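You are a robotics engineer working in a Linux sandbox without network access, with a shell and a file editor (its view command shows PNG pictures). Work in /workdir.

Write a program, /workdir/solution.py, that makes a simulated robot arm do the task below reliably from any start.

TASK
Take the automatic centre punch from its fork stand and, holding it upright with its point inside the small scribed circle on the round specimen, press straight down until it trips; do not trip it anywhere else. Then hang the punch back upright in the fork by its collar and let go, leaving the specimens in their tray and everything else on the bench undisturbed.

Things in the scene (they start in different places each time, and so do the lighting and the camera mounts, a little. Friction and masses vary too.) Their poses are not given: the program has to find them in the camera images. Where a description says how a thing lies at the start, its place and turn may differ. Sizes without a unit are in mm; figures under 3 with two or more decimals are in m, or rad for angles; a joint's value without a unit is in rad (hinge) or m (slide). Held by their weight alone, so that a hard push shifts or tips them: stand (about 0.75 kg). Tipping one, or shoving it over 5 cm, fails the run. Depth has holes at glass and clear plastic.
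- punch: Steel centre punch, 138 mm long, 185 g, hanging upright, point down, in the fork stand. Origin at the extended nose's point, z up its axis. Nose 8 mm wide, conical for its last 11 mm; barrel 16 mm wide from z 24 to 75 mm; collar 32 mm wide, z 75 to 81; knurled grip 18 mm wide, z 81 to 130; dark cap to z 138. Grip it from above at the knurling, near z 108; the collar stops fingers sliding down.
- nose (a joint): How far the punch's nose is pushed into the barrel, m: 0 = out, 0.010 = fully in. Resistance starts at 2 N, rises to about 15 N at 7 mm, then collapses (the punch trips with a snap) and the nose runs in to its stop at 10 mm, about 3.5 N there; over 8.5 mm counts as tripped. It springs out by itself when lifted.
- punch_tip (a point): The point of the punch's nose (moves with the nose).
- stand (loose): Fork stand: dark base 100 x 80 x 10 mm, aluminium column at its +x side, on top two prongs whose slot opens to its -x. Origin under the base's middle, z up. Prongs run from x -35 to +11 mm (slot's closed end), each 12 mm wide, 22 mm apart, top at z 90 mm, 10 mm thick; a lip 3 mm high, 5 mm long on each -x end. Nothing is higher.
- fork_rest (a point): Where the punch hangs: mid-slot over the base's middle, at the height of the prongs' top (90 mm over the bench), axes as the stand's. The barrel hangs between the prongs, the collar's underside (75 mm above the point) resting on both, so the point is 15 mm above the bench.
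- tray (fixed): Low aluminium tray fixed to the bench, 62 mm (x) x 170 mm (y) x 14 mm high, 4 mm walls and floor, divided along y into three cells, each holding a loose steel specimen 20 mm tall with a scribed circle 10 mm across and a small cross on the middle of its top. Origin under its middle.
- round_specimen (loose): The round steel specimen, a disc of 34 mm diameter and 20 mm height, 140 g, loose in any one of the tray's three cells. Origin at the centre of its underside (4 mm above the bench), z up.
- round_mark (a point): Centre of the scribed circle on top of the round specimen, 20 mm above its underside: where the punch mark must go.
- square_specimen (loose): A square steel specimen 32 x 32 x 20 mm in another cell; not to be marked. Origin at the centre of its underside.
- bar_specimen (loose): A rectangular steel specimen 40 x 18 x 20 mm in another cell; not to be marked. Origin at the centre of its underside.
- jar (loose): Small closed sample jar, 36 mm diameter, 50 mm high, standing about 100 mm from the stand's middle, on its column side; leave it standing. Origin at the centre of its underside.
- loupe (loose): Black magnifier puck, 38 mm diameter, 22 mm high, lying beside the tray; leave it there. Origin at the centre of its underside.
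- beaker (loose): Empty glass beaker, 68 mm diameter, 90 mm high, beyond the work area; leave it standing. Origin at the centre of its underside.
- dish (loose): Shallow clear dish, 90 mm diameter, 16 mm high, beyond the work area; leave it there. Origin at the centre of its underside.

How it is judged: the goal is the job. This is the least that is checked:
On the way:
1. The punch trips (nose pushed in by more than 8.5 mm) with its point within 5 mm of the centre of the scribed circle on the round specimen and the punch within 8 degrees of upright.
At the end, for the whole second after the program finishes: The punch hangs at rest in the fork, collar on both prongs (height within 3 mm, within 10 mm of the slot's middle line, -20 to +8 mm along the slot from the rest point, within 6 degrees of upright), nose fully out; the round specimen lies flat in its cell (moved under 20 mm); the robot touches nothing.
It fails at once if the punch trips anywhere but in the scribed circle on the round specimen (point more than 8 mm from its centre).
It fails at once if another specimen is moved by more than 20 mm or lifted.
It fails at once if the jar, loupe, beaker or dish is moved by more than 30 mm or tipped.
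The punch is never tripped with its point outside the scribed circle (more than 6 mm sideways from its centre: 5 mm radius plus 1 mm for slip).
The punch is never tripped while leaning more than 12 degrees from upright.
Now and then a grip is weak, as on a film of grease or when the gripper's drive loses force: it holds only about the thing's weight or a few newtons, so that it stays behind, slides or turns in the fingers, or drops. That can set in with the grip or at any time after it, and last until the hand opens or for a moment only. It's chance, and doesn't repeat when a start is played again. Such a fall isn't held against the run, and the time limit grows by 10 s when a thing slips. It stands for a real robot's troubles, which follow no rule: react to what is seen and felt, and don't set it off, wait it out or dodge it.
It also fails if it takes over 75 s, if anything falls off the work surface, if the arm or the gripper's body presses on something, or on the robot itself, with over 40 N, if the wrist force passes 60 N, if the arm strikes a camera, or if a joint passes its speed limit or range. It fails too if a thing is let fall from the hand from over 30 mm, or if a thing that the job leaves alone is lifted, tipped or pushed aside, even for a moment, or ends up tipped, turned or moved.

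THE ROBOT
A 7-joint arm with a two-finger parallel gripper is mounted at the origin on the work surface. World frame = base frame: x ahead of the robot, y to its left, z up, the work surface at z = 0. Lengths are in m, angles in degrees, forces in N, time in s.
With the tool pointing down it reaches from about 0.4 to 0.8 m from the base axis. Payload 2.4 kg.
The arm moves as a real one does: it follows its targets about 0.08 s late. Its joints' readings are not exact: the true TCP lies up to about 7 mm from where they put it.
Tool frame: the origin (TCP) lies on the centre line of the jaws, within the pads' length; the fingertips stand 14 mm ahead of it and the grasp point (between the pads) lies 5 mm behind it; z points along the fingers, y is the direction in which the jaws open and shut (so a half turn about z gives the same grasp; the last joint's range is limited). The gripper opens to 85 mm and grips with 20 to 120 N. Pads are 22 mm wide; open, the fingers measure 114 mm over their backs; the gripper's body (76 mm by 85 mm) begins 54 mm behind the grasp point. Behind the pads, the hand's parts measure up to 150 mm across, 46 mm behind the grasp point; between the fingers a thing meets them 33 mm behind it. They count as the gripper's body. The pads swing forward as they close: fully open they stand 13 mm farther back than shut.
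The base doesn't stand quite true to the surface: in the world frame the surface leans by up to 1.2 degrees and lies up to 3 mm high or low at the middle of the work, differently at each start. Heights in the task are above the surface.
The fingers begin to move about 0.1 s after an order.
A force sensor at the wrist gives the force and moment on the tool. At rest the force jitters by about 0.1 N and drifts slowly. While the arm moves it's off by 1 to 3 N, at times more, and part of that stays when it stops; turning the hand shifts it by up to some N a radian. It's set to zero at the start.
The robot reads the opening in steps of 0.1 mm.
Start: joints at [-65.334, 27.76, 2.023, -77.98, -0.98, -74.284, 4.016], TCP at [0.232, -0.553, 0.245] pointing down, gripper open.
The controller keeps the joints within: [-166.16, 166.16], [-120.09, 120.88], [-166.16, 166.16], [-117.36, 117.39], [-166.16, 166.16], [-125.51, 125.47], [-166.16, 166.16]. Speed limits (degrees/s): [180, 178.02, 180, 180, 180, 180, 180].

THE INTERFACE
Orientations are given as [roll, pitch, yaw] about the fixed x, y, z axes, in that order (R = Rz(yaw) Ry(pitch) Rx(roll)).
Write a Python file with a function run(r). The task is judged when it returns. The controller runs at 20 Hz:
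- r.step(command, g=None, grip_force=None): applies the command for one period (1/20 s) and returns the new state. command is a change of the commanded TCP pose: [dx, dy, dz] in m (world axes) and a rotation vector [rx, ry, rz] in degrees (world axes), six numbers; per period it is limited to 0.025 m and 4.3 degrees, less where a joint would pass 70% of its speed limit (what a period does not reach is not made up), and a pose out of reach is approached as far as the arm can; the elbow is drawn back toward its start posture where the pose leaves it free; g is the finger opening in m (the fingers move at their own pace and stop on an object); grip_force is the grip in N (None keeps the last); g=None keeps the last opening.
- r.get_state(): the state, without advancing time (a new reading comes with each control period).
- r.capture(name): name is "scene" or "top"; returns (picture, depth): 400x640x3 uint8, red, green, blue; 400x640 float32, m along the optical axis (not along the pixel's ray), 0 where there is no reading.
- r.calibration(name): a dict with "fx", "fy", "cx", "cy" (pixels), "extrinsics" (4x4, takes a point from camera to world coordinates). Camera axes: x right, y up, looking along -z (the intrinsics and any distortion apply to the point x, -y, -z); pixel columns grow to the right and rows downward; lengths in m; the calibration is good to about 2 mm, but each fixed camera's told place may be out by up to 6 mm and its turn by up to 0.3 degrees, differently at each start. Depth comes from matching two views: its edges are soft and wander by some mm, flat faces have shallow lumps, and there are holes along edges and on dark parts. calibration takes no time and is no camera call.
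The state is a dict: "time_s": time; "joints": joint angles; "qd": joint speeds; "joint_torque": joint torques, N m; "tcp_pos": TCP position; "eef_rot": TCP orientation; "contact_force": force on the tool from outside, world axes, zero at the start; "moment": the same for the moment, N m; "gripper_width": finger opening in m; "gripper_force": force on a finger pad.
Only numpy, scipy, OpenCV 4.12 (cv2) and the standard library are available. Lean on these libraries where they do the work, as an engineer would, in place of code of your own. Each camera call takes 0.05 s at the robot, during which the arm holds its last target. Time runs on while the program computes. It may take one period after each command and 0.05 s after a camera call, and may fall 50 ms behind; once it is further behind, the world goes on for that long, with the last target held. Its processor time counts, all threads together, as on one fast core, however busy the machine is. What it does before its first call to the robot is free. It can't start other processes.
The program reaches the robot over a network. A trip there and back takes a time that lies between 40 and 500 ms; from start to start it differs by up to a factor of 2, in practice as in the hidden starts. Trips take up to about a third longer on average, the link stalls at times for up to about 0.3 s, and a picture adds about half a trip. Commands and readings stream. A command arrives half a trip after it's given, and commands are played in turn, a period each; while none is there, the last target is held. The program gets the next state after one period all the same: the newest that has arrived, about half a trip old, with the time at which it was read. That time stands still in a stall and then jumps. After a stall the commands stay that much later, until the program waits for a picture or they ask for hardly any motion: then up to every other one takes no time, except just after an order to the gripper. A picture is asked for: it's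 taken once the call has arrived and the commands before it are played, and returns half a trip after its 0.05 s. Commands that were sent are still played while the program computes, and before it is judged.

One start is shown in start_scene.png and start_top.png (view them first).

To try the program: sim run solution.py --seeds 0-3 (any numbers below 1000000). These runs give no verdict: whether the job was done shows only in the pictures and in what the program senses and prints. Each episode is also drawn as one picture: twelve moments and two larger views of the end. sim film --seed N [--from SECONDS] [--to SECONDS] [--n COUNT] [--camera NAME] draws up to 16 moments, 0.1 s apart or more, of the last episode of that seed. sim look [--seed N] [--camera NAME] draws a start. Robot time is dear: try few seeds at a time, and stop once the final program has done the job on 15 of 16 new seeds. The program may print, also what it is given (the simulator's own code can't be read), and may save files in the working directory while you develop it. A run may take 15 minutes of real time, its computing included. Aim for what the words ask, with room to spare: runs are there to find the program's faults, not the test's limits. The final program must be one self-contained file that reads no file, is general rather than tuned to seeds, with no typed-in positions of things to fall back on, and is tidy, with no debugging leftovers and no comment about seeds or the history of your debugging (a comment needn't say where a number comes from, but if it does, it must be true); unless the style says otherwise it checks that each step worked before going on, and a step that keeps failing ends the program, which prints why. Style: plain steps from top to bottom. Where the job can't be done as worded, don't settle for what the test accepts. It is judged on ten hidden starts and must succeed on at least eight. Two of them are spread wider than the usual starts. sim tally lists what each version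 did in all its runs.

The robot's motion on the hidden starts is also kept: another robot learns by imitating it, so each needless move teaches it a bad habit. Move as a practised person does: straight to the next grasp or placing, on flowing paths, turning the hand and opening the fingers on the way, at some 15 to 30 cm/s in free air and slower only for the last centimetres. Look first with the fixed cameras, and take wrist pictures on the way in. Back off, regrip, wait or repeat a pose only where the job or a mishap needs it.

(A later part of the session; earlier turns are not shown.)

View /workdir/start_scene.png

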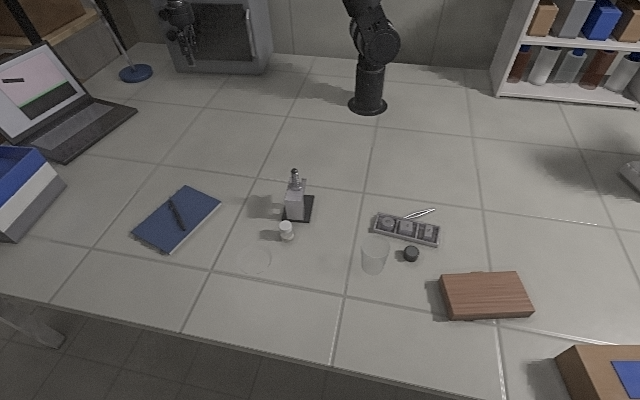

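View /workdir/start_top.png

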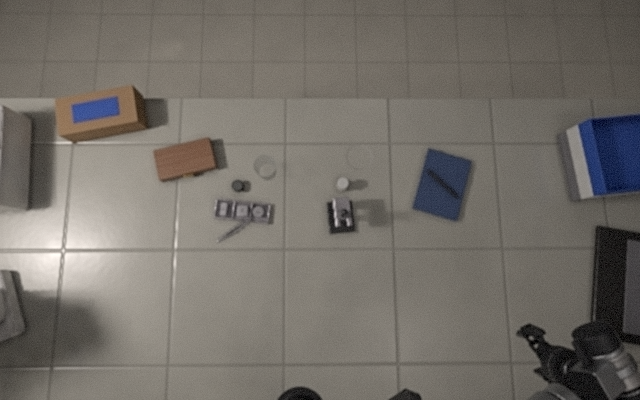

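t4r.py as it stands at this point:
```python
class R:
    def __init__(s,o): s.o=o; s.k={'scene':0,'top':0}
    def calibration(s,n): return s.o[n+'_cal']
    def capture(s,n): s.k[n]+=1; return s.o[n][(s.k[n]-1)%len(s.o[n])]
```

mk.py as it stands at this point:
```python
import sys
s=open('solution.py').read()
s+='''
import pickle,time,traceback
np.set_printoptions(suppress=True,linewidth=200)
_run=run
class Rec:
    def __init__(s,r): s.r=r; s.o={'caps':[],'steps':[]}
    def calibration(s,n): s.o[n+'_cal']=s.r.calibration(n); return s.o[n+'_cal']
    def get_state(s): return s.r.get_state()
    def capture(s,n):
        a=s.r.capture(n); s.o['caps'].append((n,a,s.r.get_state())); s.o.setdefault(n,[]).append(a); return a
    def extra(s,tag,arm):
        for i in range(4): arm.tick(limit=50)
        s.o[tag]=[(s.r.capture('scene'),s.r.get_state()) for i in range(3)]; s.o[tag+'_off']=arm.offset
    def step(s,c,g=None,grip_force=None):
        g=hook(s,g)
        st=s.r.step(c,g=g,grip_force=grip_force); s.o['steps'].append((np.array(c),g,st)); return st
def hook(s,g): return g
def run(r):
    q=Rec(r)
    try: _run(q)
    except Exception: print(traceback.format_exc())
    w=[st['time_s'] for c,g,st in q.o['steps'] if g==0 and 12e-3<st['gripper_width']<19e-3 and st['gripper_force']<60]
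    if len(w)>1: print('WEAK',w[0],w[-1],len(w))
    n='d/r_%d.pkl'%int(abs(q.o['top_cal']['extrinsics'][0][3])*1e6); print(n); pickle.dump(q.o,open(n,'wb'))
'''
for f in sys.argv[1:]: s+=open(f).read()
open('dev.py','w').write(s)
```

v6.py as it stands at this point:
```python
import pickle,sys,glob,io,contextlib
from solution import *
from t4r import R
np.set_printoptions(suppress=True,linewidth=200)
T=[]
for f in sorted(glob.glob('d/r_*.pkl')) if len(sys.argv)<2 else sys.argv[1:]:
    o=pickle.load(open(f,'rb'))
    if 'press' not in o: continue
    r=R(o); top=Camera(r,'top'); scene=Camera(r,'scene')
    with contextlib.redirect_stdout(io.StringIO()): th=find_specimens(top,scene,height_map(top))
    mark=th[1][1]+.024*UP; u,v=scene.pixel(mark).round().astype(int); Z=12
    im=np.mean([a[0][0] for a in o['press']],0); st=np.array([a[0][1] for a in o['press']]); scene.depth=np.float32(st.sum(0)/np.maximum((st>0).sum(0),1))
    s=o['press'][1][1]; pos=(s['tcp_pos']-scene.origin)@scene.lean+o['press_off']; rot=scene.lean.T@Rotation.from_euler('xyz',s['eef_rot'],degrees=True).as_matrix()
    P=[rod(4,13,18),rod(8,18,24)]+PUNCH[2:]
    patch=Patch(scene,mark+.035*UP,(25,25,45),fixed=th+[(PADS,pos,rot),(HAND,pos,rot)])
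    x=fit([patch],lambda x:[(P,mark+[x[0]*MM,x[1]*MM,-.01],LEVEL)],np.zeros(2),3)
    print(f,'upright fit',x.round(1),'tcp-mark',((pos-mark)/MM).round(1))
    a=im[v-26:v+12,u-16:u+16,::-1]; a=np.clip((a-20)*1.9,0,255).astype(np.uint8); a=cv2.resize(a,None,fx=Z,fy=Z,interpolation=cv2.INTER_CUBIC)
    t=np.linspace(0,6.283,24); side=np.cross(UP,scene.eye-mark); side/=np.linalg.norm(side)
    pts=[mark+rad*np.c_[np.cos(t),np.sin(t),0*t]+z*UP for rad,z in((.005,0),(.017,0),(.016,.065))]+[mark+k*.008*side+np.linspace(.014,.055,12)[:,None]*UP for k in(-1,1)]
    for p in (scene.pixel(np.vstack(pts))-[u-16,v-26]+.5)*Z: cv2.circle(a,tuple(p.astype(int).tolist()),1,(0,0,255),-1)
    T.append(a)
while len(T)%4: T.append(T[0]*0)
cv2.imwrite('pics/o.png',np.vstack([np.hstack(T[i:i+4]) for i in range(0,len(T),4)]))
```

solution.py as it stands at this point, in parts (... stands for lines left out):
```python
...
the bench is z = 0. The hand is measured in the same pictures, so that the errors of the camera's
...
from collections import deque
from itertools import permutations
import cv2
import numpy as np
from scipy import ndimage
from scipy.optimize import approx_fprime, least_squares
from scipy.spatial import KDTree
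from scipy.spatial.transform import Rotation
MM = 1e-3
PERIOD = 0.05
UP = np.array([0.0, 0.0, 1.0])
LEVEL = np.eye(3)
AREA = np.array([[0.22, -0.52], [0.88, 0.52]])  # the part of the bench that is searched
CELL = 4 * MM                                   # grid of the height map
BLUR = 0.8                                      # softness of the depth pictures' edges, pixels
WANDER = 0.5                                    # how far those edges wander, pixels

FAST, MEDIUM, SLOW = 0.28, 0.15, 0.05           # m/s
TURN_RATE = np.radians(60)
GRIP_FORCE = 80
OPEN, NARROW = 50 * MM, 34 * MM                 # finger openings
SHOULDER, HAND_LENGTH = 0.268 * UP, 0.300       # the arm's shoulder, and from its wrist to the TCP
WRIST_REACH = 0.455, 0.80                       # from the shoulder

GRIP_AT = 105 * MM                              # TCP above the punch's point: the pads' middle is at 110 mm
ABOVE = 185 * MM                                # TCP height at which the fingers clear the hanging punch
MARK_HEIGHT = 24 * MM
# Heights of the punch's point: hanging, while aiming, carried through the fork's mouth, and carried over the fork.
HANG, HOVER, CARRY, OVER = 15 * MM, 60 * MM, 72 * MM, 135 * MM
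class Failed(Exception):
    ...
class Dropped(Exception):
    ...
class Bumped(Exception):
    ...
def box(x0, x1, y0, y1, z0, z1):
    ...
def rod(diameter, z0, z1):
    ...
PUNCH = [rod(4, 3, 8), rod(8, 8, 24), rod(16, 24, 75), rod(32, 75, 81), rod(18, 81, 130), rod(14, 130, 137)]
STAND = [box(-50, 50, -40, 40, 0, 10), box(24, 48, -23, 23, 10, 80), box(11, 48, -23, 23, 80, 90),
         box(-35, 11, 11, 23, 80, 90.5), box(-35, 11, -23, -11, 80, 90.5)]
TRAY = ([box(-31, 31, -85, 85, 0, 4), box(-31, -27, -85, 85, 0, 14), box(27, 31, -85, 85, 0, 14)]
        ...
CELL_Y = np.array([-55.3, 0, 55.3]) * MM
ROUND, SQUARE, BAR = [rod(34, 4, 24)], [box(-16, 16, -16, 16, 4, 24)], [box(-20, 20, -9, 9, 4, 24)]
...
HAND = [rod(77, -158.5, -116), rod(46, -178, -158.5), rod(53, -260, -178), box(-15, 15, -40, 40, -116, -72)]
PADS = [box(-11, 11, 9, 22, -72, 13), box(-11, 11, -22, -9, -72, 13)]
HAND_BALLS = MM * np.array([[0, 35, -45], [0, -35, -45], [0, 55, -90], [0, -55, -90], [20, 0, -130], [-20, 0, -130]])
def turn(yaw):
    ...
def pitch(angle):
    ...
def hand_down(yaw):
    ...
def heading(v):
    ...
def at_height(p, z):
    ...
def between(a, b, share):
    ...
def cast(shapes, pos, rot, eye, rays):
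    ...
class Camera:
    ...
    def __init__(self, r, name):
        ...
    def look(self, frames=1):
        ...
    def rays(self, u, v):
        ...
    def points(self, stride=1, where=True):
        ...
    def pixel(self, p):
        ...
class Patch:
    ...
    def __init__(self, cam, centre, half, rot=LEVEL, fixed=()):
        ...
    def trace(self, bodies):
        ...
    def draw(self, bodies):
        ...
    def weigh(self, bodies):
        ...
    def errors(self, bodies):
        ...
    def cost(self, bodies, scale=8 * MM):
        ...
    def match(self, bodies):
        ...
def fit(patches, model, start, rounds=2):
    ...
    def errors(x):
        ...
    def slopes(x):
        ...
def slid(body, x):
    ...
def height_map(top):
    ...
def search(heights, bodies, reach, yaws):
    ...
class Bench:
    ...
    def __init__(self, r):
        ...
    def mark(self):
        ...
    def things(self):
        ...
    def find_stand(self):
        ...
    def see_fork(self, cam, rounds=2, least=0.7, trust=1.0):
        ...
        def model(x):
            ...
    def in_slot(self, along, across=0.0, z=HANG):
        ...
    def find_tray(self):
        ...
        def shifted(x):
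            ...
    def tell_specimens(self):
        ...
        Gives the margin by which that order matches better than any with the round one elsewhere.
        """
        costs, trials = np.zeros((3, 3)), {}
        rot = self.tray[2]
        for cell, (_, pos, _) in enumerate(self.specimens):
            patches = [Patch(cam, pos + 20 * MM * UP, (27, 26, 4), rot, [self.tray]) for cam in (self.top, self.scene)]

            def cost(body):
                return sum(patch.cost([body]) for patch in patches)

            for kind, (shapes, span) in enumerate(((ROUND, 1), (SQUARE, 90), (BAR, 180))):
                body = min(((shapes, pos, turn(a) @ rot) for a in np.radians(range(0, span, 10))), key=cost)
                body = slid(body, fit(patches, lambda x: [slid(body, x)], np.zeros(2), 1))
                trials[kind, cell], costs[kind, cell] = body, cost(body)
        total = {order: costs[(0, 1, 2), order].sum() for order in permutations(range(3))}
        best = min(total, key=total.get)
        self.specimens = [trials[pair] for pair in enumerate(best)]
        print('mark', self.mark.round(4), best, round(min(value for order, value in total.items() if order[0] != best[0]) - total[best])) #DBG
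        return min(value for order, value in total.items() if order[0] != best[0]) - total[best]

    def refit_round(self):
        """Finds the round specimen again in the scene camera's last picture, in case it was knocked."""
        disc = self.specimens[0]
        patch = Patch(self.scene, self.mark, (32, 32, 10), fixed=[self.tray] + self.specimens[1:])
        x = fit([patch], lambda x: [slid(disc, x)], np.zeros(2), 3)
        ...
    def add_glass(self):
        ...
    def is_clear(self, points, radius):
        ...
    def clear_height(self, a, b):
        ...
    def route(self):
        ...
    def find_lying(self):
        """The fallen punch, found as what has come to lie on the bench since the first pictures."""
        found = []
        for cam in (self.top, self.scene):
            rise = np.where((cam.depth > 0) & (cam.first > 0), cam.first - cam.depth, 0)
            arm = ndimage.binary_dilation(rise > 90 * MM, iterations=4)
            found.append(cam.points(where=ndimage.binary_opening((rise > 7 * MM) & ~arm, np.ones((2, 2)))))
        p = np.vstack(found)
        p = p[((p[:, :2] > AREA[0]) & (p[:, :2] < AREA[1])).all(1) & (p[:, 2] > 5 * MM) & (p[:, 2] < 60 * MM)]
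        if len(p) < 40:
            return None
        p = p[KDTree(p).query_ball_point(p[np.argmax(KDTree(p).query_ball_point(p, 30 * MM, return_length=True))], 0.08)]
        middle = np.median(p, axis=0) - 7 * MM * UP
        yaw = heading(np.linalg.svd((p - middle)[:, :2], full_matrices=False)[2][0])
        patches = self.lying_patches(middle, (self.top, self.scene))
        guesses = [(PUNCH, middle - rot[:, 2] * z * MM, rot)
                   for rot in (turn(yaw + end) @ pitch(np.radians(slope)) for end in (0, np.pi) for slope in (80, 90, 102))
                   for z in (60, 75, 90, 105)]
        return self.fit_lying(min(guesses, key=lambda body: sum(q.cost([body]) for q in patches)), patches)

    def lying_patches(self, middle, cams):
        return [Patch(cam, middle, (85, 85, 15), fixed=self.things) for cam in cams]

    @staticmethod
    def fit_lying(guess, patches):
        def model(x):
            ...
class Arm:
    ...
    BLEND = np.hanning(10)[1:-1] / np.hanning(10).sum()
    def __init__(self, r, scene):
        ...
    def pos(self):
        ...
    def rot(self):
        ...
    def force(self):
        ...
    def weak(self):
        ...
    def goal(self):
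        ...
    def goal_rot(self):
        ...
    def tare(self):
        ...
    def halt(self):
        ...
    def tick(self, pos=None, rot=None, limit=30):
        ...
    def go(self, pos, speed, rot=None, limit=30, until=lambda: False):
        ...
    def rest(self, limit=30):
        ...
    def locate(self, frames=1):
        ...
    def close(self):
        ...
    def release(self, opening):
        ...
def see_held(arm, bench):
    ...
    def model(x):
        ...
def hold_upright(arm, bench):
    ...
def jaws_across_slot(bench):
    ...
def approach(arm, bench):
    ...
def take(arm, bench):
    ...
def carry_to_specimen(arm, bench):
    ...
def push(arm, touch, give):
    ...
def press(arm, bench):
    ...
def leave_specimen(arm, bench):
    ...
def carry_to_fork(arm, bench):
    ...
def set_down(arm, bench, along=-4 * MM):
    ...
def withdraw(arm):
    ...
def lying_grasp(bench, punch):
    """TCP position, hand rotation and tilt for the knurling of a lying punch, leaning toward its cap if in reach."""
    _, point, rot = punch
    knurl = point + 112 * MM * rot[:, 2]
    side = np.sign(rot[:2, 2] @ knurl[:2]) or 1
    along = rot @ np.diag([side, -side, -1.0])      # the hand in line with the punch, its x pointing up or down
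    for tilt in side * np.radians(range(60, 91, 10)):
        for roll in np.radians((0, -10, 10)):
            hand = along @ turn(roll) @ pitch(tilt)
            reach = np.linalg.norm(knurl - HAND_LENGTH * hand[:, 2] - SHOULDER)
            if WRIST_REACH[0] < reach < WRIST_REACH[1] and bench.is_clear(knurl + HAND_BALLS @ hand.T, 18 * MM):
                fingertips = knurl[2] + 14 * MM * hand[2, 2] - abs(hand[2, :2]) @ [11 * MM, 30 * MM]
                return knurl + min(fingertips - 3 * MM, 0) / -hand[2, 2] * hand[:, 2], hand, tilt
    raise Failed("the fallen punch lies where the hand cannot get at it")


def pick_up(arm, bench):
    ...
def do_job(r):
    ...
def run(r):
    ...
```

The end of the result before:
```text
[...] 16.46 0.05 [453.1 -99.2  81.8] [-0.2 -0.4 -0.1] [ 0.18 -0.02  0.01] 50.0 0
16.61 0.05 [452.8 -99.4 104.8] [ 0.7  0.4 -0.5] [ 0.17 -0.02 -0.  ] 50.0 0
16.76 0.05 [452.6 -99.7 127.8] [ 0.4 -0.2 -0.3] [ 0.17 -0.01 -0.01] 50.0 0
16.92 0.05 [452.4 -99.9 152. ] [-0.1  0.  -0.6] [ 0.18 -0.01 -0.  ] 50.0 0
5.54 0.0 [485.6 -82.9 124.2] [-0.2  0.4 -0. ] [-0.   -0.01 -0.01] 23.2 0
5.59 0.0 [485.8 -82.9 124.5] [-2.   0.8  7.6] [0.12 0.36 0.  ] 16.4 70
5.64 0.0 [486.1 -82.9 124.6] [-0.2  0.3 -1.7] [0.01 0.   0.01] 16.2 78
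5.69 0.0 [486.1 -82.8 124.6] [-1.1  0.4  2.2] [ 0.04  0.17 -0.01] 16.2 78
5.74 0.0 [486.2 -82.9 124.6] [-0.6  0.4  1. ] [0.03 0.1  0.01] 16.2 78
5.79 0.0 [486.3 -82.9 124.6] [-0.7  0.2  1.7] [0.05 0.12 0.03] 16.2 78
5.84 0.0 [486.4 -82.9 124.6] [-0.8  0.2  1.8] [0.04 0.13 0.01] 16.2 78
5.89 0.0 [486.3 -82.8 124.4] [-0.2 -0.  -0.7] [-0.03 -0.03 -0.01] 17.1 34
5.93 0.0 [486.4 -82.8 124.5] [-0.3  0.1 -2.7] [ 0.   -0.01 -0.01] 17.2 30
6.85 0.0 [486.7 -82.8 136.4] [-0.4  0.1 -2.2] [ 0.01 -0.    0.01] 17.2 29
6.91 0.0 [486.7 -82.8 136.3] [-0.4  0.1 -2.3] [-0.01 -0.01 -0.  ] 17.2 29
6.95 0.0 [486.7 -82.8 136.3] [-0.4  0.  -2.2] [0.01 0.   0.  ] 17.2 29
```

```bash
cd /workdir; python3 - <<'E'
s=open('solution.py').read()
a=s.index("        guesses = [(PUNCH, middle"); b=s.index("    def lying_patches")
s=s[:a]+'''
        def cost(body):
            return sum(patch.cost([body]) for patch in patches)

        either_way = []
        for end in (0, np.pi):
            guesses = [(PUNCH, middle - rot[:, 2] * z * MM, rot) for z in (60, 75, 90, 105)
                       for rot in (turn(yaw + end) @ pitch(np.radians(slope)) for slope in (80, 90, 102))]
            either_way.append(self.fit_lying(min(guesses, key=cost), patches))
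        print('ends', [b and round(cost(b)) for b in either_way]) #DBG
        return min(filter(None, either_way), key=cost, default=None)

'''+s[b:]
s=s.replace("np.radians((0, -10, 10))","np.radians((0, -10, 10, -20, 20))").replace("WRIST_REACH = 0.455, 0.80","WRIST_REACH = 0.448, 0.80")
s=s.replace('''    for tilt in side * np.radians(range(60, 91, 10)):
        for roll in np.radians((0, -10, 10, -20, 20)):
''','''    for roll in np.radians((0, -10, 10, -20, 20)):
        for tilt in side * np.radians(range(60, 91, 10)):
''')
open('solution.py','w').write(s)
v=open('v6.py').read()
v=v.replace("r=R(o); top=Camera(r,'top'); scene=Camera(r,'scene')","r=R(o)").replace("th=find_specimens(top,scene,height_map(top))","b=Bench(r); scene=b.scene; th=b.things").replace("mark=th[1][1]+.024*UP","mark=b.mark")
open('v6.py','w').write(v)
E
cat > t8.py <<'E'
import pickle,sys
from solution import *
from t4r import R
for f in('d/r_415036.pkl','d/r_413097.pkl','d/r_409589.pkl'):
    o=pickle.load(open(f,'rb')); b=Bench(R(o)); c=o['caps']
    for i in range(4,len(c)):
        if c[i][0]=='top':
            b.top.depth=c[i][1][1]; b.scene.depth=c[i+1][1][1]; p=b.find_lying()
            try: print(lying_grasp(b,p)[::2])
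            except Failed as e: print(e)
E
python3 t8.py | grep -v fork; python3 v6.py
```

View /workdir/pics/o.png

```text
mark [ 0.5831 -0.2378  0.024 ] (1, 2, 0) 65
lying [-2.8  2.7  4.2  0.6 -1.9] [ 0.498 -0.2    0.029] [-0.44  0.88 -0.17] [np.float64(0.89), np.float64(0.89)]
lying [ 1.  -4.9  5.9  0.5  1. ] [ 0.429 -0.062  0.003] [ 0.44 -0.88  0.16] [np.float64(0.97), np.float64(0.96)]
ends [7163, 7072]
(array([ 0.47835185, -0.16131013,  0.02061049]), np.float64(1.0471975511965976))
lying [-1.9 -1.1  5.5  0.7 -0.7] [ 0.497 -0.201  0.03 ] [-0.43  0.88 -0.2 ] [np.float64(0.65), np.float64(0.91)]
lying [-4.2  4.1  4.2  0.2  0. ] [ 0.431 -0.063  0.001] [ 0.43 -0.89  0.17] [np.float64(0.74), np.float64(0.97)]
ends [6159, 6070]
(array([ 0.4784213 , -0.16262152,  0.02079313]), np.float64(1.0471975511965976))
mark [ 0.5012 -0.3349  0.024 ] (0, 1, 2) 44
lying [-3.9 -3.   4.7 -0.1 -0.5] [ 0.497 -0.166  0.015] [0.   1.   0.01] [np.float64(0.75), np.float64(0.95)]
lying [-3.8  1.6  5.3 -1.7 -9.6] [ 0.5   -0.011  0.019] [-0.03 -1.   -0.04] [np.float64(0.78), np.float64(0.99)]
ends [9322, 9238]
(array([ 0.49654535, -0.12747001,  0.02071494]), np.float64(1.0471975511965976))
mark [0.6503 0.1688 0.024 ] (0, 2, 1) 76
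lying [-3.5 -0.3  6.1  0.7 -3.4] [ 0.375 -0.176  0.028] [-0.41  0.9  -0.15] [np.float64(0.89), np.float64(0.97)]
lying [ 0.2 -8.5  5.4  0.5 -6.6] [ 0.311 -0.035  0.008] [ 0.41 -0.91  0.11] [np.float64(0.83), np.float64(0.95)]
ends [7494, 7567]
the fallen punch lies where the hand cannot get at it
d/r_392722.pkl upright fit [-1.4 -0.4] tcp-mark [-2.6 -0.6 95.3]
d/r_395577.pkl upright fit [ 3.  -0.1] tcp-mark [ 0.7 -0.3 94.5]
d/r_398366.pkl upright fit [ 0.2 -0.2] tcp-mark [-0.6 -0.1 94.2]
d/r_398931.pkl upright fit [-0.  -0.9] tcp-mark [ 0.5 -1.7 94.9]
d/r_410013.pkl upright fit [1.8 0. ] tcp-mark [ 0.7 -0.1 94.7]
d/r_413097.pkl upright fit [ 1.3 -0.9] tcp-mark [ 1.8  0.2 93.7]
d/r_415036.pkl upright fit [ 1.6 -1.3] tcp-mark [ 0.  -0.8 94.6]
d/r_415223.pkl upright fit [-0.2 -0.6] tcp-mark [-0.9 -0.8 95.8]
d/r_427973.pkl upright fit [ 1.5 -0.2] tcp-mark [-0.6 -0.2 94.7]
d/r_443959.pkl upright fit [ 0.4 -0.8] tcp-mark [ 2.1 -3.  95.1]
d/r_448856.pkl upright fit [ 1.2 -0.1] tcp-mark [-1.   0.2 95.6]
```

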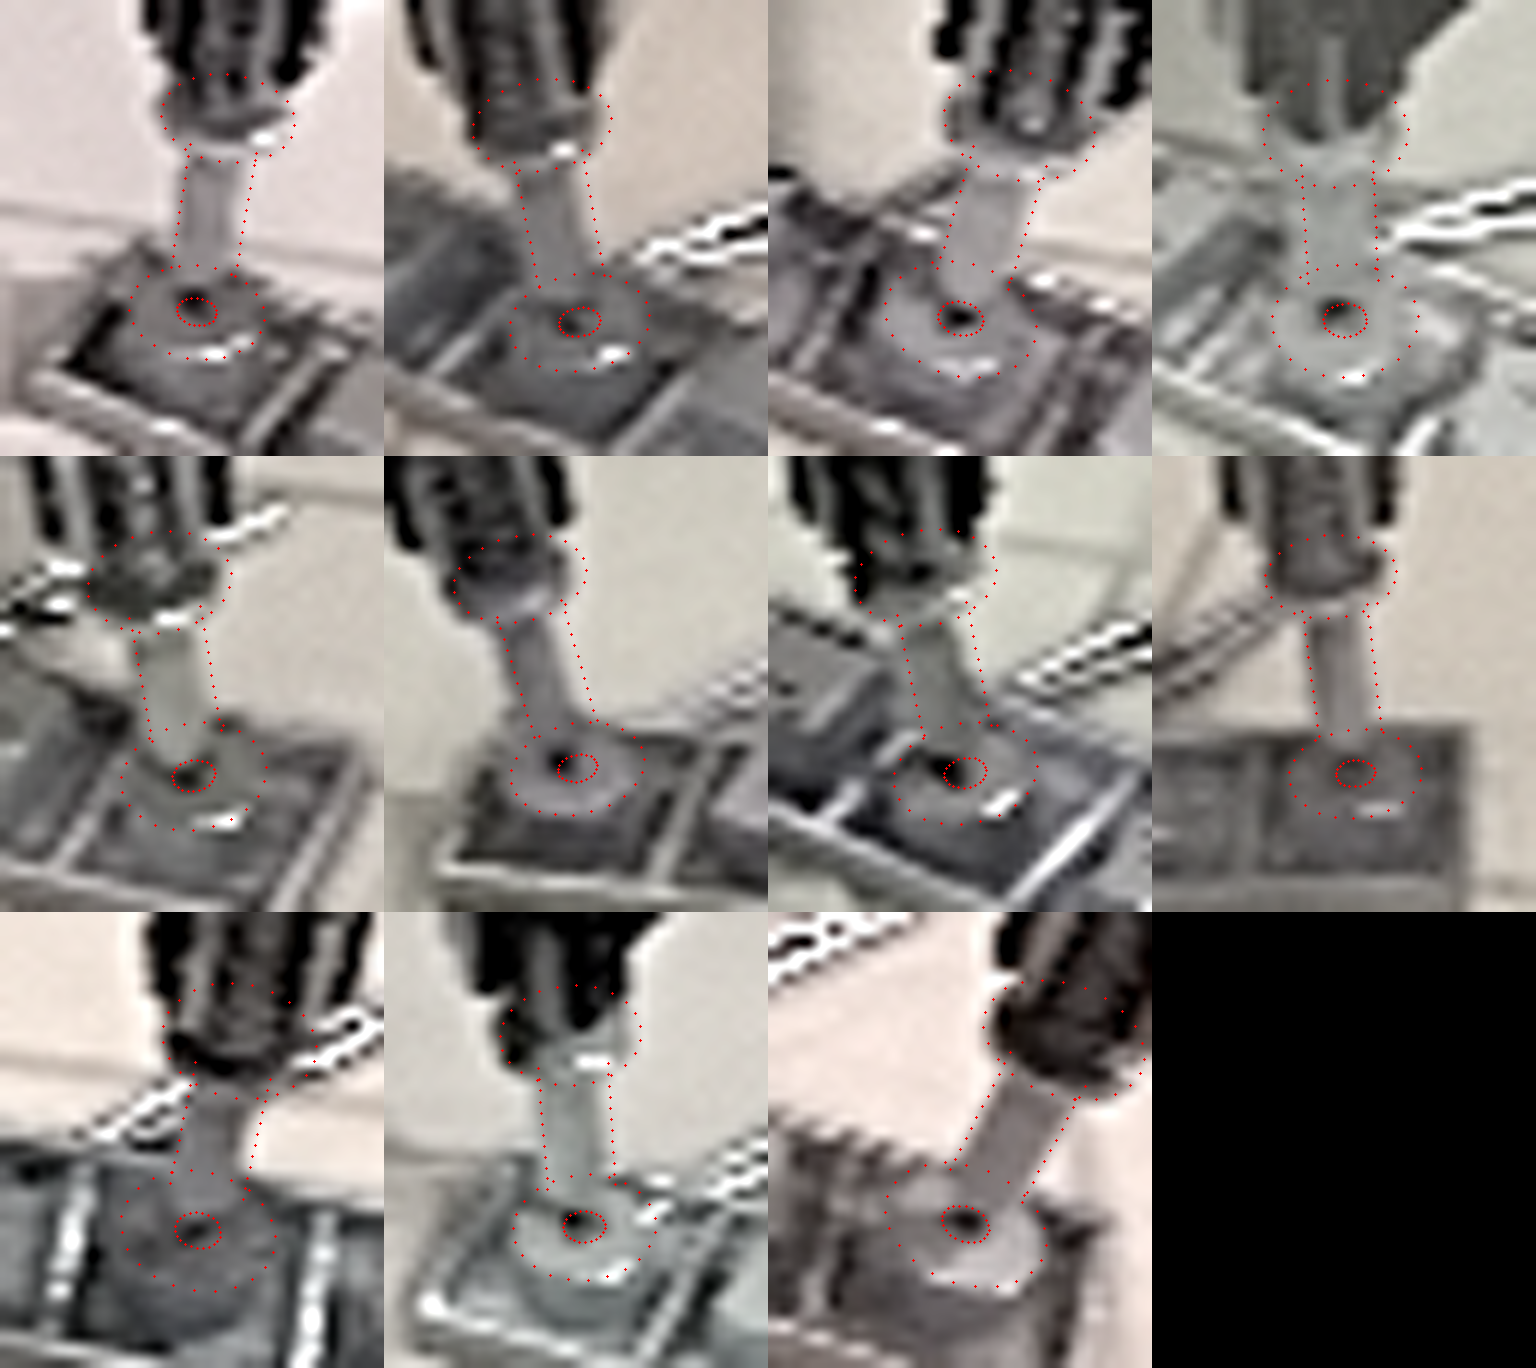

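```bash
cd /workdir; cat > t9.py <<'E'
import pickle,sys,glob,io,contextlib
from solution import *
from t4r import R
np.set_printoptions(suppress=True,linewidth=200)
O=[]
for f in sorted(glob.glob('d/r_*.pkl')) if len(sys.argv)<2 else sys.argv[1:]:
    o=pickle.load(open(f,'rb'))
    if 'press' not in o: continue
    with contextlib.redirect_stdout(io.StringIO()): b=Bench(R(o))
    sc=b.scene; m=b.mark; side=np.cross(UP,sc.eye-m); side/=np.linalg.norm(side); fw=np.cross(side,UP)
    im=np.float32(np.mean([a[0][0] for a in o['press']],0).mean(-1)); im0=np.float32(np.mean([a[0] for a in o['scene'][:3]],0).mean(-1))
    def samp(im,P,c=sc): return ndimage.map_coordinates(im,np.moveaxis(c.pixel(P)[...,::-1],-1,0),order=3)
    t=np.arange(-20,20.01,.1)*MM; P=m+t[:,None]*side+np.linspace(.028,.048,12)[:,None,None]*UP
    g=np.abs(np.gradient(np.median(samp(im,P),0)))
    sh=np.arange(-45,46); barrel=sh[np.argmax([max(g[200+k-r]*g[200+k+r] for r in range(70,90,2)) for k in sh])]/10
    def disc(im,c):
        a=np.linspace(0,6.283,60,endpoint=False); D=np.cos(a)[:,None]*fw+np.sin(a)[:,None]*side; best=[]
        for x in np.arange(-3,3.1,.25):
            for y in np.arange(-3,3.1,.25):
                q=m+(x*fw+y*side)*MM; uv=[np.float32(c.pixel(q+D*r*MM))[None] for r in(15.5,18.5)]
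                v=[cv2.remap(im,u,None,cv2.INTER_CUBIC) for u in uv]; best.append((np.sqrt(abs(v[0]-v[1])).sum(),x,y))
        return max(best)[1:]
    imt=np.float32(np.mean([a[0] for a in o['top'][:2]],0).mean(-1))
    O.append([barrel,*disc(im0,sc),*disc(imt,b.top),m[1]*100]); print(f,np.round(O[-1],1))
print(np.median(O,0),np.mean(O,0).round(2))
E
python3 t9.py d/r_* old/r_*
```

```text
d/r_392722.pkl [-1.9  0.5 -0.8 -1.8  0.8  8. ]
d/r_395577.pkl [ -4.5   0.5  -1.    1.    2.8 -23. ]
d/r_398366.pkl [-2.7  1.  -2.5 -0.5  1.5 18.1]
d/r_398931.pkl [  2.6   1.2  -0.5  -0.5   1.2 -10.6]
d/r_410013.pkl [ -2.2   2.2  -0.8   0.2   2.8 -17.4]
d/r_413097.pkl [ -3.4   1.5  -2.8   1.2   2.  -33.5]
d/r_415036.pkl [ -3.    0.2  -1.2   1.8  -0.2 -23.8]
d/r_415223.pkl [ -1.3   2.   -1.5  -3.    2.5 -21.8]
d/r_427973.pkl [-2.4  0.8 -1.  -3.   2.8 13.7]
d/r_443959.pkl [-2.1  1.8 -0.5 -1.   1.2 -8.7]
d/r_448856.pkl [ 0.3  2.   0.8 -0.2  1.2 35.9]
old/r_380815.pkl [  1.5   2.5   0.    0.5   1.2 -13.1]
old/r_395428.pkl [ -3.5   0.8  -0.8  -0.2   0.  -13.4]
old/r_405745.pkl [ -2.6   1.    0.8  -0.5   2.2 -14. ]
old/r_410870.pkl [ -2.5   1.5   1.    1.    2.8 -20.8]
old/r_422255.pkl [ -0.4   1.5  -1.5   1.8   1.8 -17.8]
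old/r_435795.pkl [-3.4  0.2 -2.5 -2.2  0.8 20. ]
old/r_448973.pkl [-1.8  1.   1.  -2.2  2.   8.5]
old/r_449865.pkl [-1.8  1.   1.  -1.2  3.   4. ]
[ -2.2          1.          -0.75        -0.5          1.75       -13.11251712] [-1.85  1.22 -0.67 -0.47  1.7  -5.77]
```

```bash
cd /workdir; cat > h_slide.py <<'E'

def hook(s,g):
    st=s.o['steps']
    if not hasattr(s,'ph'): s.ph=0
    if s.ph==0 and st and g==0 and len(s.o['caps'])>=7 and st[-1][2]['contact_force'][2]-s.o['caps'][-1][2]['contact_force'][2]>2.5: s.ph=1
    if s.ph==1 and g: s.ph=2
    return 0.0182 if s.ph==1 else g
E
cat > h_lean.py <<'E'

_step=Rec.step
def step(s,c,g=None,grip_force=None):
    if not hasattr(s,'ph'): s.ph=0; s.n=0; s.a=.8 if int(abs(s.o['top_cal']['extrinsics'][0][3])*1e6)%2 else -.5
    y=Rotation.from_euler('xyz',s.r.get_state()['eef_rot'],degrees=True).as_matrix()[:,1]; c=np.array(c)
    if s.ph==0 and g and abs(g-NARROW)<1e-6:
        s.n+=1; c[3:]+=y*s.a
        if s.n==10: s.ph=1; s.n=0
    elif s.ph==1 and g==0:
        s.n+=1
        if 32<s.n<=42: c[3:]-=y*s.a
    return _step(s,c,g,grip_force)
Rec.step=step
E
python3 mk.py h_slide.py; sim run dev.py --seeds 23-24 | grep -v 'fork top'; python3 mk.py h_lean.py; sim run dev.py --seeds 25-27 | grep -v 'fork top'
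```

```text
seed 23: ran (19.18 s, 0.88 s of it while the program computed)
  peaks (forces smoothed over 0.04 s; joint_speed as a share of its limit): {'wrist_N': 13.36, 'joint_speed': 0.17}
  printed:
    fork scene [-5.9  9.2 -0.2 -1.5  0.8] [-2.1 -1.1] 0.99 [ 0.604 -0.162  0.   ] -16
    mark [0.5277 0.1639 0.024 ] (1, 2, 0) 52
    hand 4.6 [-8.3 -2.7 -1.5] 0.97 lag [ 0.1  1.3 -1.2] [-21.  31.  13. -82.  -8. -68.  11.]
    fork scene [-0.1 -0.7  0.3 -0.7  1.2] [-2.8  0. ] 0.99 [ 0.604 -0.162  0.   ] -16
    grip 6.0 0.016224 [-0.3 -0.  -1.1]
    carry 0.07200000000000001
    hand 9.3 [2.4 2.3 0.4] 0.99 lag [-0.2  1.2 -1. ] [ 16.  26.   7. -93.  -4. -61.  41.]
    held [ 2.2 -0.1  1.8 -1.9] 0.98 False
       used [ 2.  -0.2  0.4]
    no trip 14.4583 [7]
    the punch slid in the fingers: checking its point before pressing on
    hand 15.7 [ 0.1 -0.3  0.2] 0.98 lag [-1.   0.1 -2.3] [ 22.  31.  -0. -95.  -1. -54.  38.]
    held [  2.3  -0.6 -10.4   0. ] 1.0 True
       used [  2.3  -0.4 -10.4]
    off [ 1.6 -0.4 -9.6]
    no trip 15.6667 [15]
    hand 17.7 [ 0.1 -0.   0.5] 0.98 lag [-0.1  0.4 -1.1] [ 22.  27.  -1. -93.  -0. -59.  38.]
    held [-92.9  -0.  112.3   8. ] 0.6 True
    stopped: the scene camera cannot make out the punch in the hand
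    d/r_409402.pkl
seed 24: ran (25.96 s, 0.78 s of it while the program computed)
  peaks (forces smoothed over 0.04 s; joint_speed as a share of its limit): {'wrist_N': 22.73, 'joint_speed': 0.24}
  printed:
    fork scene [ 5.6 -4.3 -0.6 -0.5  2.2] [-0.6 -0.2] 1.0 [0.463 0.131 0.   ] -23
    mark [ 0.4372 -0.1711  0.024 ] (0, 2, 1) 31
    hand 5.3 [-0.5 -0.1 -0.9] 0.99 lag [-0.3  1.2 -0.7] [   6.   13.   16. -108.   -4.  -59.   47.]
    fork scene [ 0.3 -0.6 -0.1 -0.2  0.7] [-0.8  0.4] 0.98 [0.464 0.13  0.   ] -23
    grip 6.675 0.016224 [ 0.1 -0.2 -1.1]
    carry 0.07200000000000001
    hand 9.9 [-1.6  0.9  1.6] 0.97 lag [-0.1 -0.2 -0.5] [  -7.   20.  -13. -104.    7.  -57.    0.]
    held [-1.   0.3  1.7 -2.6] 1.0 False
       used [-1.9 -0.5  0.3]
    no trip 12.1667 [6]
    the punch slid in the fingers: checking its point before pressing on
    hand 13.2 [ 0.8 -1.1  0.6] 0.98 lag [-0.2  0.4 -0.5] [ -10.   24.  -11. -107.    7.  -50.   -0.]
    held [  3.5   0.7 -10.5  -4.3] 0.99 True
       used [  3.5   0.5 -10.5  -4.3]
    off [-0.9 -1.8 -2.1]
    trip 14.2583 11.7 [7, 7, 7, 7, 7, 7, 7, 8, 8, 9, 10, 12, 13, 14, 15, 16, 16, 14, 9, 15]
    carry 0.07200000000000001
    hand 19.4 [ 1.4 -0.6 -2. ] 0.98 lag [-0.1  0.4 -0.3] [  28.   13.   -4. -111.    2.  -55.   47.]
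    held [ 6.4 -1.2 -8.2 -6.1] 1.0 True
       used [ 6.4 -0.8 -8.2 -6.1]
    hand 20.6 [0.2 0.2 0.2] 0.97 lag [-0.1  0.2 -0.5] [  34.   11.   -7. -115.   -4.  -49.   53.]
    held [ 5.2 -1.4 -9.8 -0.2] 0.99 False
       used [ 5.3 -1.1 -9.3]
    down 22.5 [ 0.2 -0.1 -1.4] [1.4 1.  2.7]
    hand 24.5 [-0.1 -0.  -0.4] 0.98 lag [ 0.1  0.3 -0.5] [  30.   14.   -8. -108.   -2.  -53.   47.]
    fork scene [ 0.1  0.2 -0.4  1.6 -1. ] [-2.4 -1. ] 0.99 [0.463 0.131 0.   ] -24
    done: the specimen is marked and the punch hangs in its fork
    d/r_402149.pkl
seed 23 drawn, picture: /workdir/pics/film_37_23.png
seed 24 drawn, picture: /workdir/pics/film_37_24.png
2 run
seed 25: ran (21.66 s, 0.64 s of it while the program computed)
  peaks (forces smoothed over 0.04 s; joint_speed as a share of its limit): {'wrist_N': 23.93, 'joint_speed': 0.27}
  printed:
    fork scene [-2.  -0.6  0.5  0.4  0.4] [-2.9  0.1] 1.0 [ 0.39  -0.205  0.   ] 17
    mark [0.3786 0.225  0.024 ] (1, 2, 0) 49
    hand 4.0 [-8.4 -5.5 -3.2] 0.97 lag [1.1 0.8 0.1] [ -33.   11.   12. -111.   -3.  -59.  -37.]
    fork scene [-0.3  0.4  1.3 -0.3 -0.5] [-3.2 -0.4] 0.97 [ 0.389 -0.205  0.   ] 18
    grip 5.2167 0.016224 [ 0.1  0.1 -1.1]
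    hand 9.1 [4.8 2.5 0.2] 0.97 lag [-0.1  0.7 -0.5] [  26.   14.   10. -110.   -3.  -57.   20.]
    held [ 1.3  0.7 -0.8 -8.8] 1.0 False
       used [ 1.3  0.5 -0.2 -8.8]
    hand 10.3 [ 0.1 -0.7 -0.3] 0.95 lag [ 0.2 -0.1 -0.2] [  34.   10.    3. -116.   -4.  -47.   22.]
    held [ 3.1  1.3 -2.5 -0.7] 0.98 False
       used [ 3.1  1.  -1.1]
    trip 11.8917 11.3 [1, 1, 1, 1, 1, 1, 0, 0, 0, -1, 0, 3, 5, 6, 8, 9, 11, 13, 14, 15, 16, 14, 12, 9, 6, 10]
    xy [  1.3   0.1 -10.1]
    hand 16.3 [-6.4 -1.4  0.6] 0.98 lag [-0.3 -0.3 -0.1] [  -2.   12.  -27. -103.   12.  -62.  -51.]
    held [ 1.1  0.1 -1.5 -0.1] 0.99 False
       used [ 2.   0.  -1.4]
    down 18.6833 [ 0.1 -0.4  2.3] [0.8 0.4 5.5]
    hand 20.2 [ 1.4 -1.2 -0.7] 0.99 lag [ 0.   0.6 -0.6] [  -5.   15.  -24. -107.   14.  -54.  -54.]
    fork scene [ 0.9  0.   0.  -1.2 -2.5] [-5.2 -2.5] 1.0 [ 0.391 -0.205  0.   ] 18
    done: the specimen is marked and the punch hangs in its fork
    d/r_421765.pkl
seed 26: ran (20.92 s, 0.73 s of it while the program computed)
  peaks (forces smoothed over 0.04 s; joint_speed as a share of its limit): {'wrist_N': 14.09, 'joint_speed': 0.27}
  printed:
    fork scene [ 3.   5.4  2.4  0.8 -0.3] [-5.7  0.4] 1.0 [ 0.607 -0.014  0.   ] 25
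    mark [0.478  0.2099 0.024 ] (1, 0, 2) 48
    hand 4.9 [-2.9  1.4 -4. ] 0.98 lag [-0.   1.3 -0.6] [-11.  29.  18. -87. -10. -66. -15.]
    fork scene [-0.3 -0.1  0.1 -0.6 -0.4] [-6.4  0. ] 0.99 [ 0.607 -0.014  0.   ] 25
    grip 6.1167 0.016224 [-0.1  0.2  1.5]
    the grip is weak: gripping afresh
    grip 7.3667 0.016224 [ 0.5 -0.2 -0.9]
    carry 0.07200000000000001
    hand 10.2 [0.6 1.  0.7] 0.96 lag [-0.4  1.3 -0.4] [ 23.  23.   5. -98.  -3. -59.   5.]
    held [ 2.4  0.8  0.3 -9.7] 1.0 False
       used [ 2.4  0.6  0.1 -9.7]
    hand 11.4 [-0.2 -0.   0.1] 0.97 lag [ 0.2 -0.  -0.1] [  26.   18.    2. -106.   -2.  -46.    4.]
    held [ 2.9  1.7 -0.5  1.4] 1.0 False
       used [ 3.1  0.8 -0.1]
    trip 13.125 11.5 [0, 1, 2, 1, 0, -1, 0, -1, 0, 0, 1, 3, 4, 6, 8, 9, 12, 13, 14, 16, 16, 15, 14, 11, 7, 7, 10, 11]
    xy [  1.2   0.  -10.3]
    carry 0.07200000000000001
    hand 16.5 [-1.3 -2.3 -0.8] 0.97 lag [ 0.2 -0.3  0.1] [  1.  22.  -5. -98.   8. -52. -33.]
    held [ 1.1  0.5 -0.7 -1.2] 1.0 False
       used [ 0.7  0.4 -0.4]
    down 17.9333 [0.5 0.3 1. ] [1.3 0.7 5.7]
    hand 19.5 [1.  0.4 0.4] 0.97 lag [-0.3  0.3 -0.8] [  1.  27.  -1. -89.   5. -56. -28.]
    fork scene [-0.2 -0.1 -0.5  3.4 -1.4] [-0.6 -1.4] 0.99 [ 0.607 -0.014  0.   ] 24
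    done: the specimen is marked and the punch hangs in its fork
    WEAK 6.0 7.3167 9
    d/r_435929.pkl
seed 27: ran (25.32 s, 0.76 s of it while the program computed)
  peaks (forces smoothed over 0.04 s; joint_speed as a share of its limit): {'wrist_N': 14.57, 'joint_speed': 0.19}
  printed:
    fork scene [-2.7  7.4  0.8  2.3  1.3] [-3.7 -0.8] 0.99 [ 0.561 -0.247  0.   ] 9
    mark [0.4866 0.2784 0.024 ] (2, 1, 0) 50
    hand 3.8 [-0.4 -0.8 -1.4] 0.98 lag [ 1.2  0.6 -0.1] [-33.  29.  16. -85.  -7. -66. -25.]
    fork scene [ 0.6 -0.2 -0.1 -0.6  0.5] [-4.3 -0.3] 1.0 [ 0.562 -0.248  0.   ] 9
    grip 5.1417 0.016224 [-0.1  0.1 -0.4]
    the grip is weak: gripping afresh
    hand 6.3 [-0.   0.5 -1. ] 0.98 lag [-0.5  0.2 -1.1] [-26.  36.   9. -82.  -7. -66. -25.]
    held [ 0.   0.2 12.4 -0.6] 0.98 True
       used [ 0.   0.1 12.4]
    grip 7.65 0.016224 [0.4 0.2 1.4]
    the grip is weak: gripping afresh
    hand 8.9 [ 0.  -0.2  0.3] 0.97 lag [0.3 0.  0.1] [-24.  36.   6. -81.  -5. -67. -26.]
    held [ 0.9  0.8 17.5  1. ] 0.96 True
       used [ 1.2  0.6 17.8]
    grip 10.325 0.016224 [-0.1  0.4 -2.6]
    carry 0.07200000000000001
    hand 14.1 [4.2 0.1 0.2] 0.97 lag [0.3 0.7 0.2] [ 27.  24.   8. -94.  -4. -60.  27.]
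    held [ 1.4  0.6 -1.8  2.9] 0.98 False
       used [2.1 0.1 0.3]
    trip 15.75 11.3 [1, 1, 1, 0, 1, 0, 1, 0, 0, 0, 0, 0, 2, 4, 5, 7, 9, 10, 12, 13, 14, 16, 15, 15, 12, 6, 13]
    xy [  0.5   1.2 -13.4]
    carry 0.07200000000000001
    hand 20.1 [-5.   0.5  0.3] 0.98 lag [ 0.2 -1.9  0.7] [-19.  28.  -7. -90.   5. -62. -37.]
    held [ 0.8  1.2 -1.2  5. ] 0.98 False
       used [ 0.8  0.8 -0.2  5. ]
    hand 21.1 [ 0.3 -0.7  0.2] 0.98 lag [-0.4 -1.2  0.3] [-19.  30.  -6. -87.   2. -67. -34.]
    held [ 1.9 -0.6 -3.4  0.6] 1.0 False
       used [ 1.9 -0.4 -1.1]
    down 22.4917 [ 0.1  1.1 -0.3] [0.7 0.8 5. ]
    hand 23.9 [ 0.8 -0.2  0.6] 0.98 lag [ 0.1 -0.8 -0.1] [-20.  34.  -0. -77.  -1. -72. -29.]
    fork scene [ 0.1  0.3  0.1 -0.4 -2.1] [-4.4 -2.1] 1.0 [ 0.562 -0.247  0.   ] 9
    done: the specimen is marked and the punch hangs in its fork
    WEAK 5.4 10.2167 6
    d/r_390542.pkl
seed 25 drawn, picture: /workdir/pics/film_40_25.png
seed 26 drawn, picture: /workdir/pics/film_40_26.png
seed 27 drawn, picture: /workdir/pics/film_40_27.png
3 run
```

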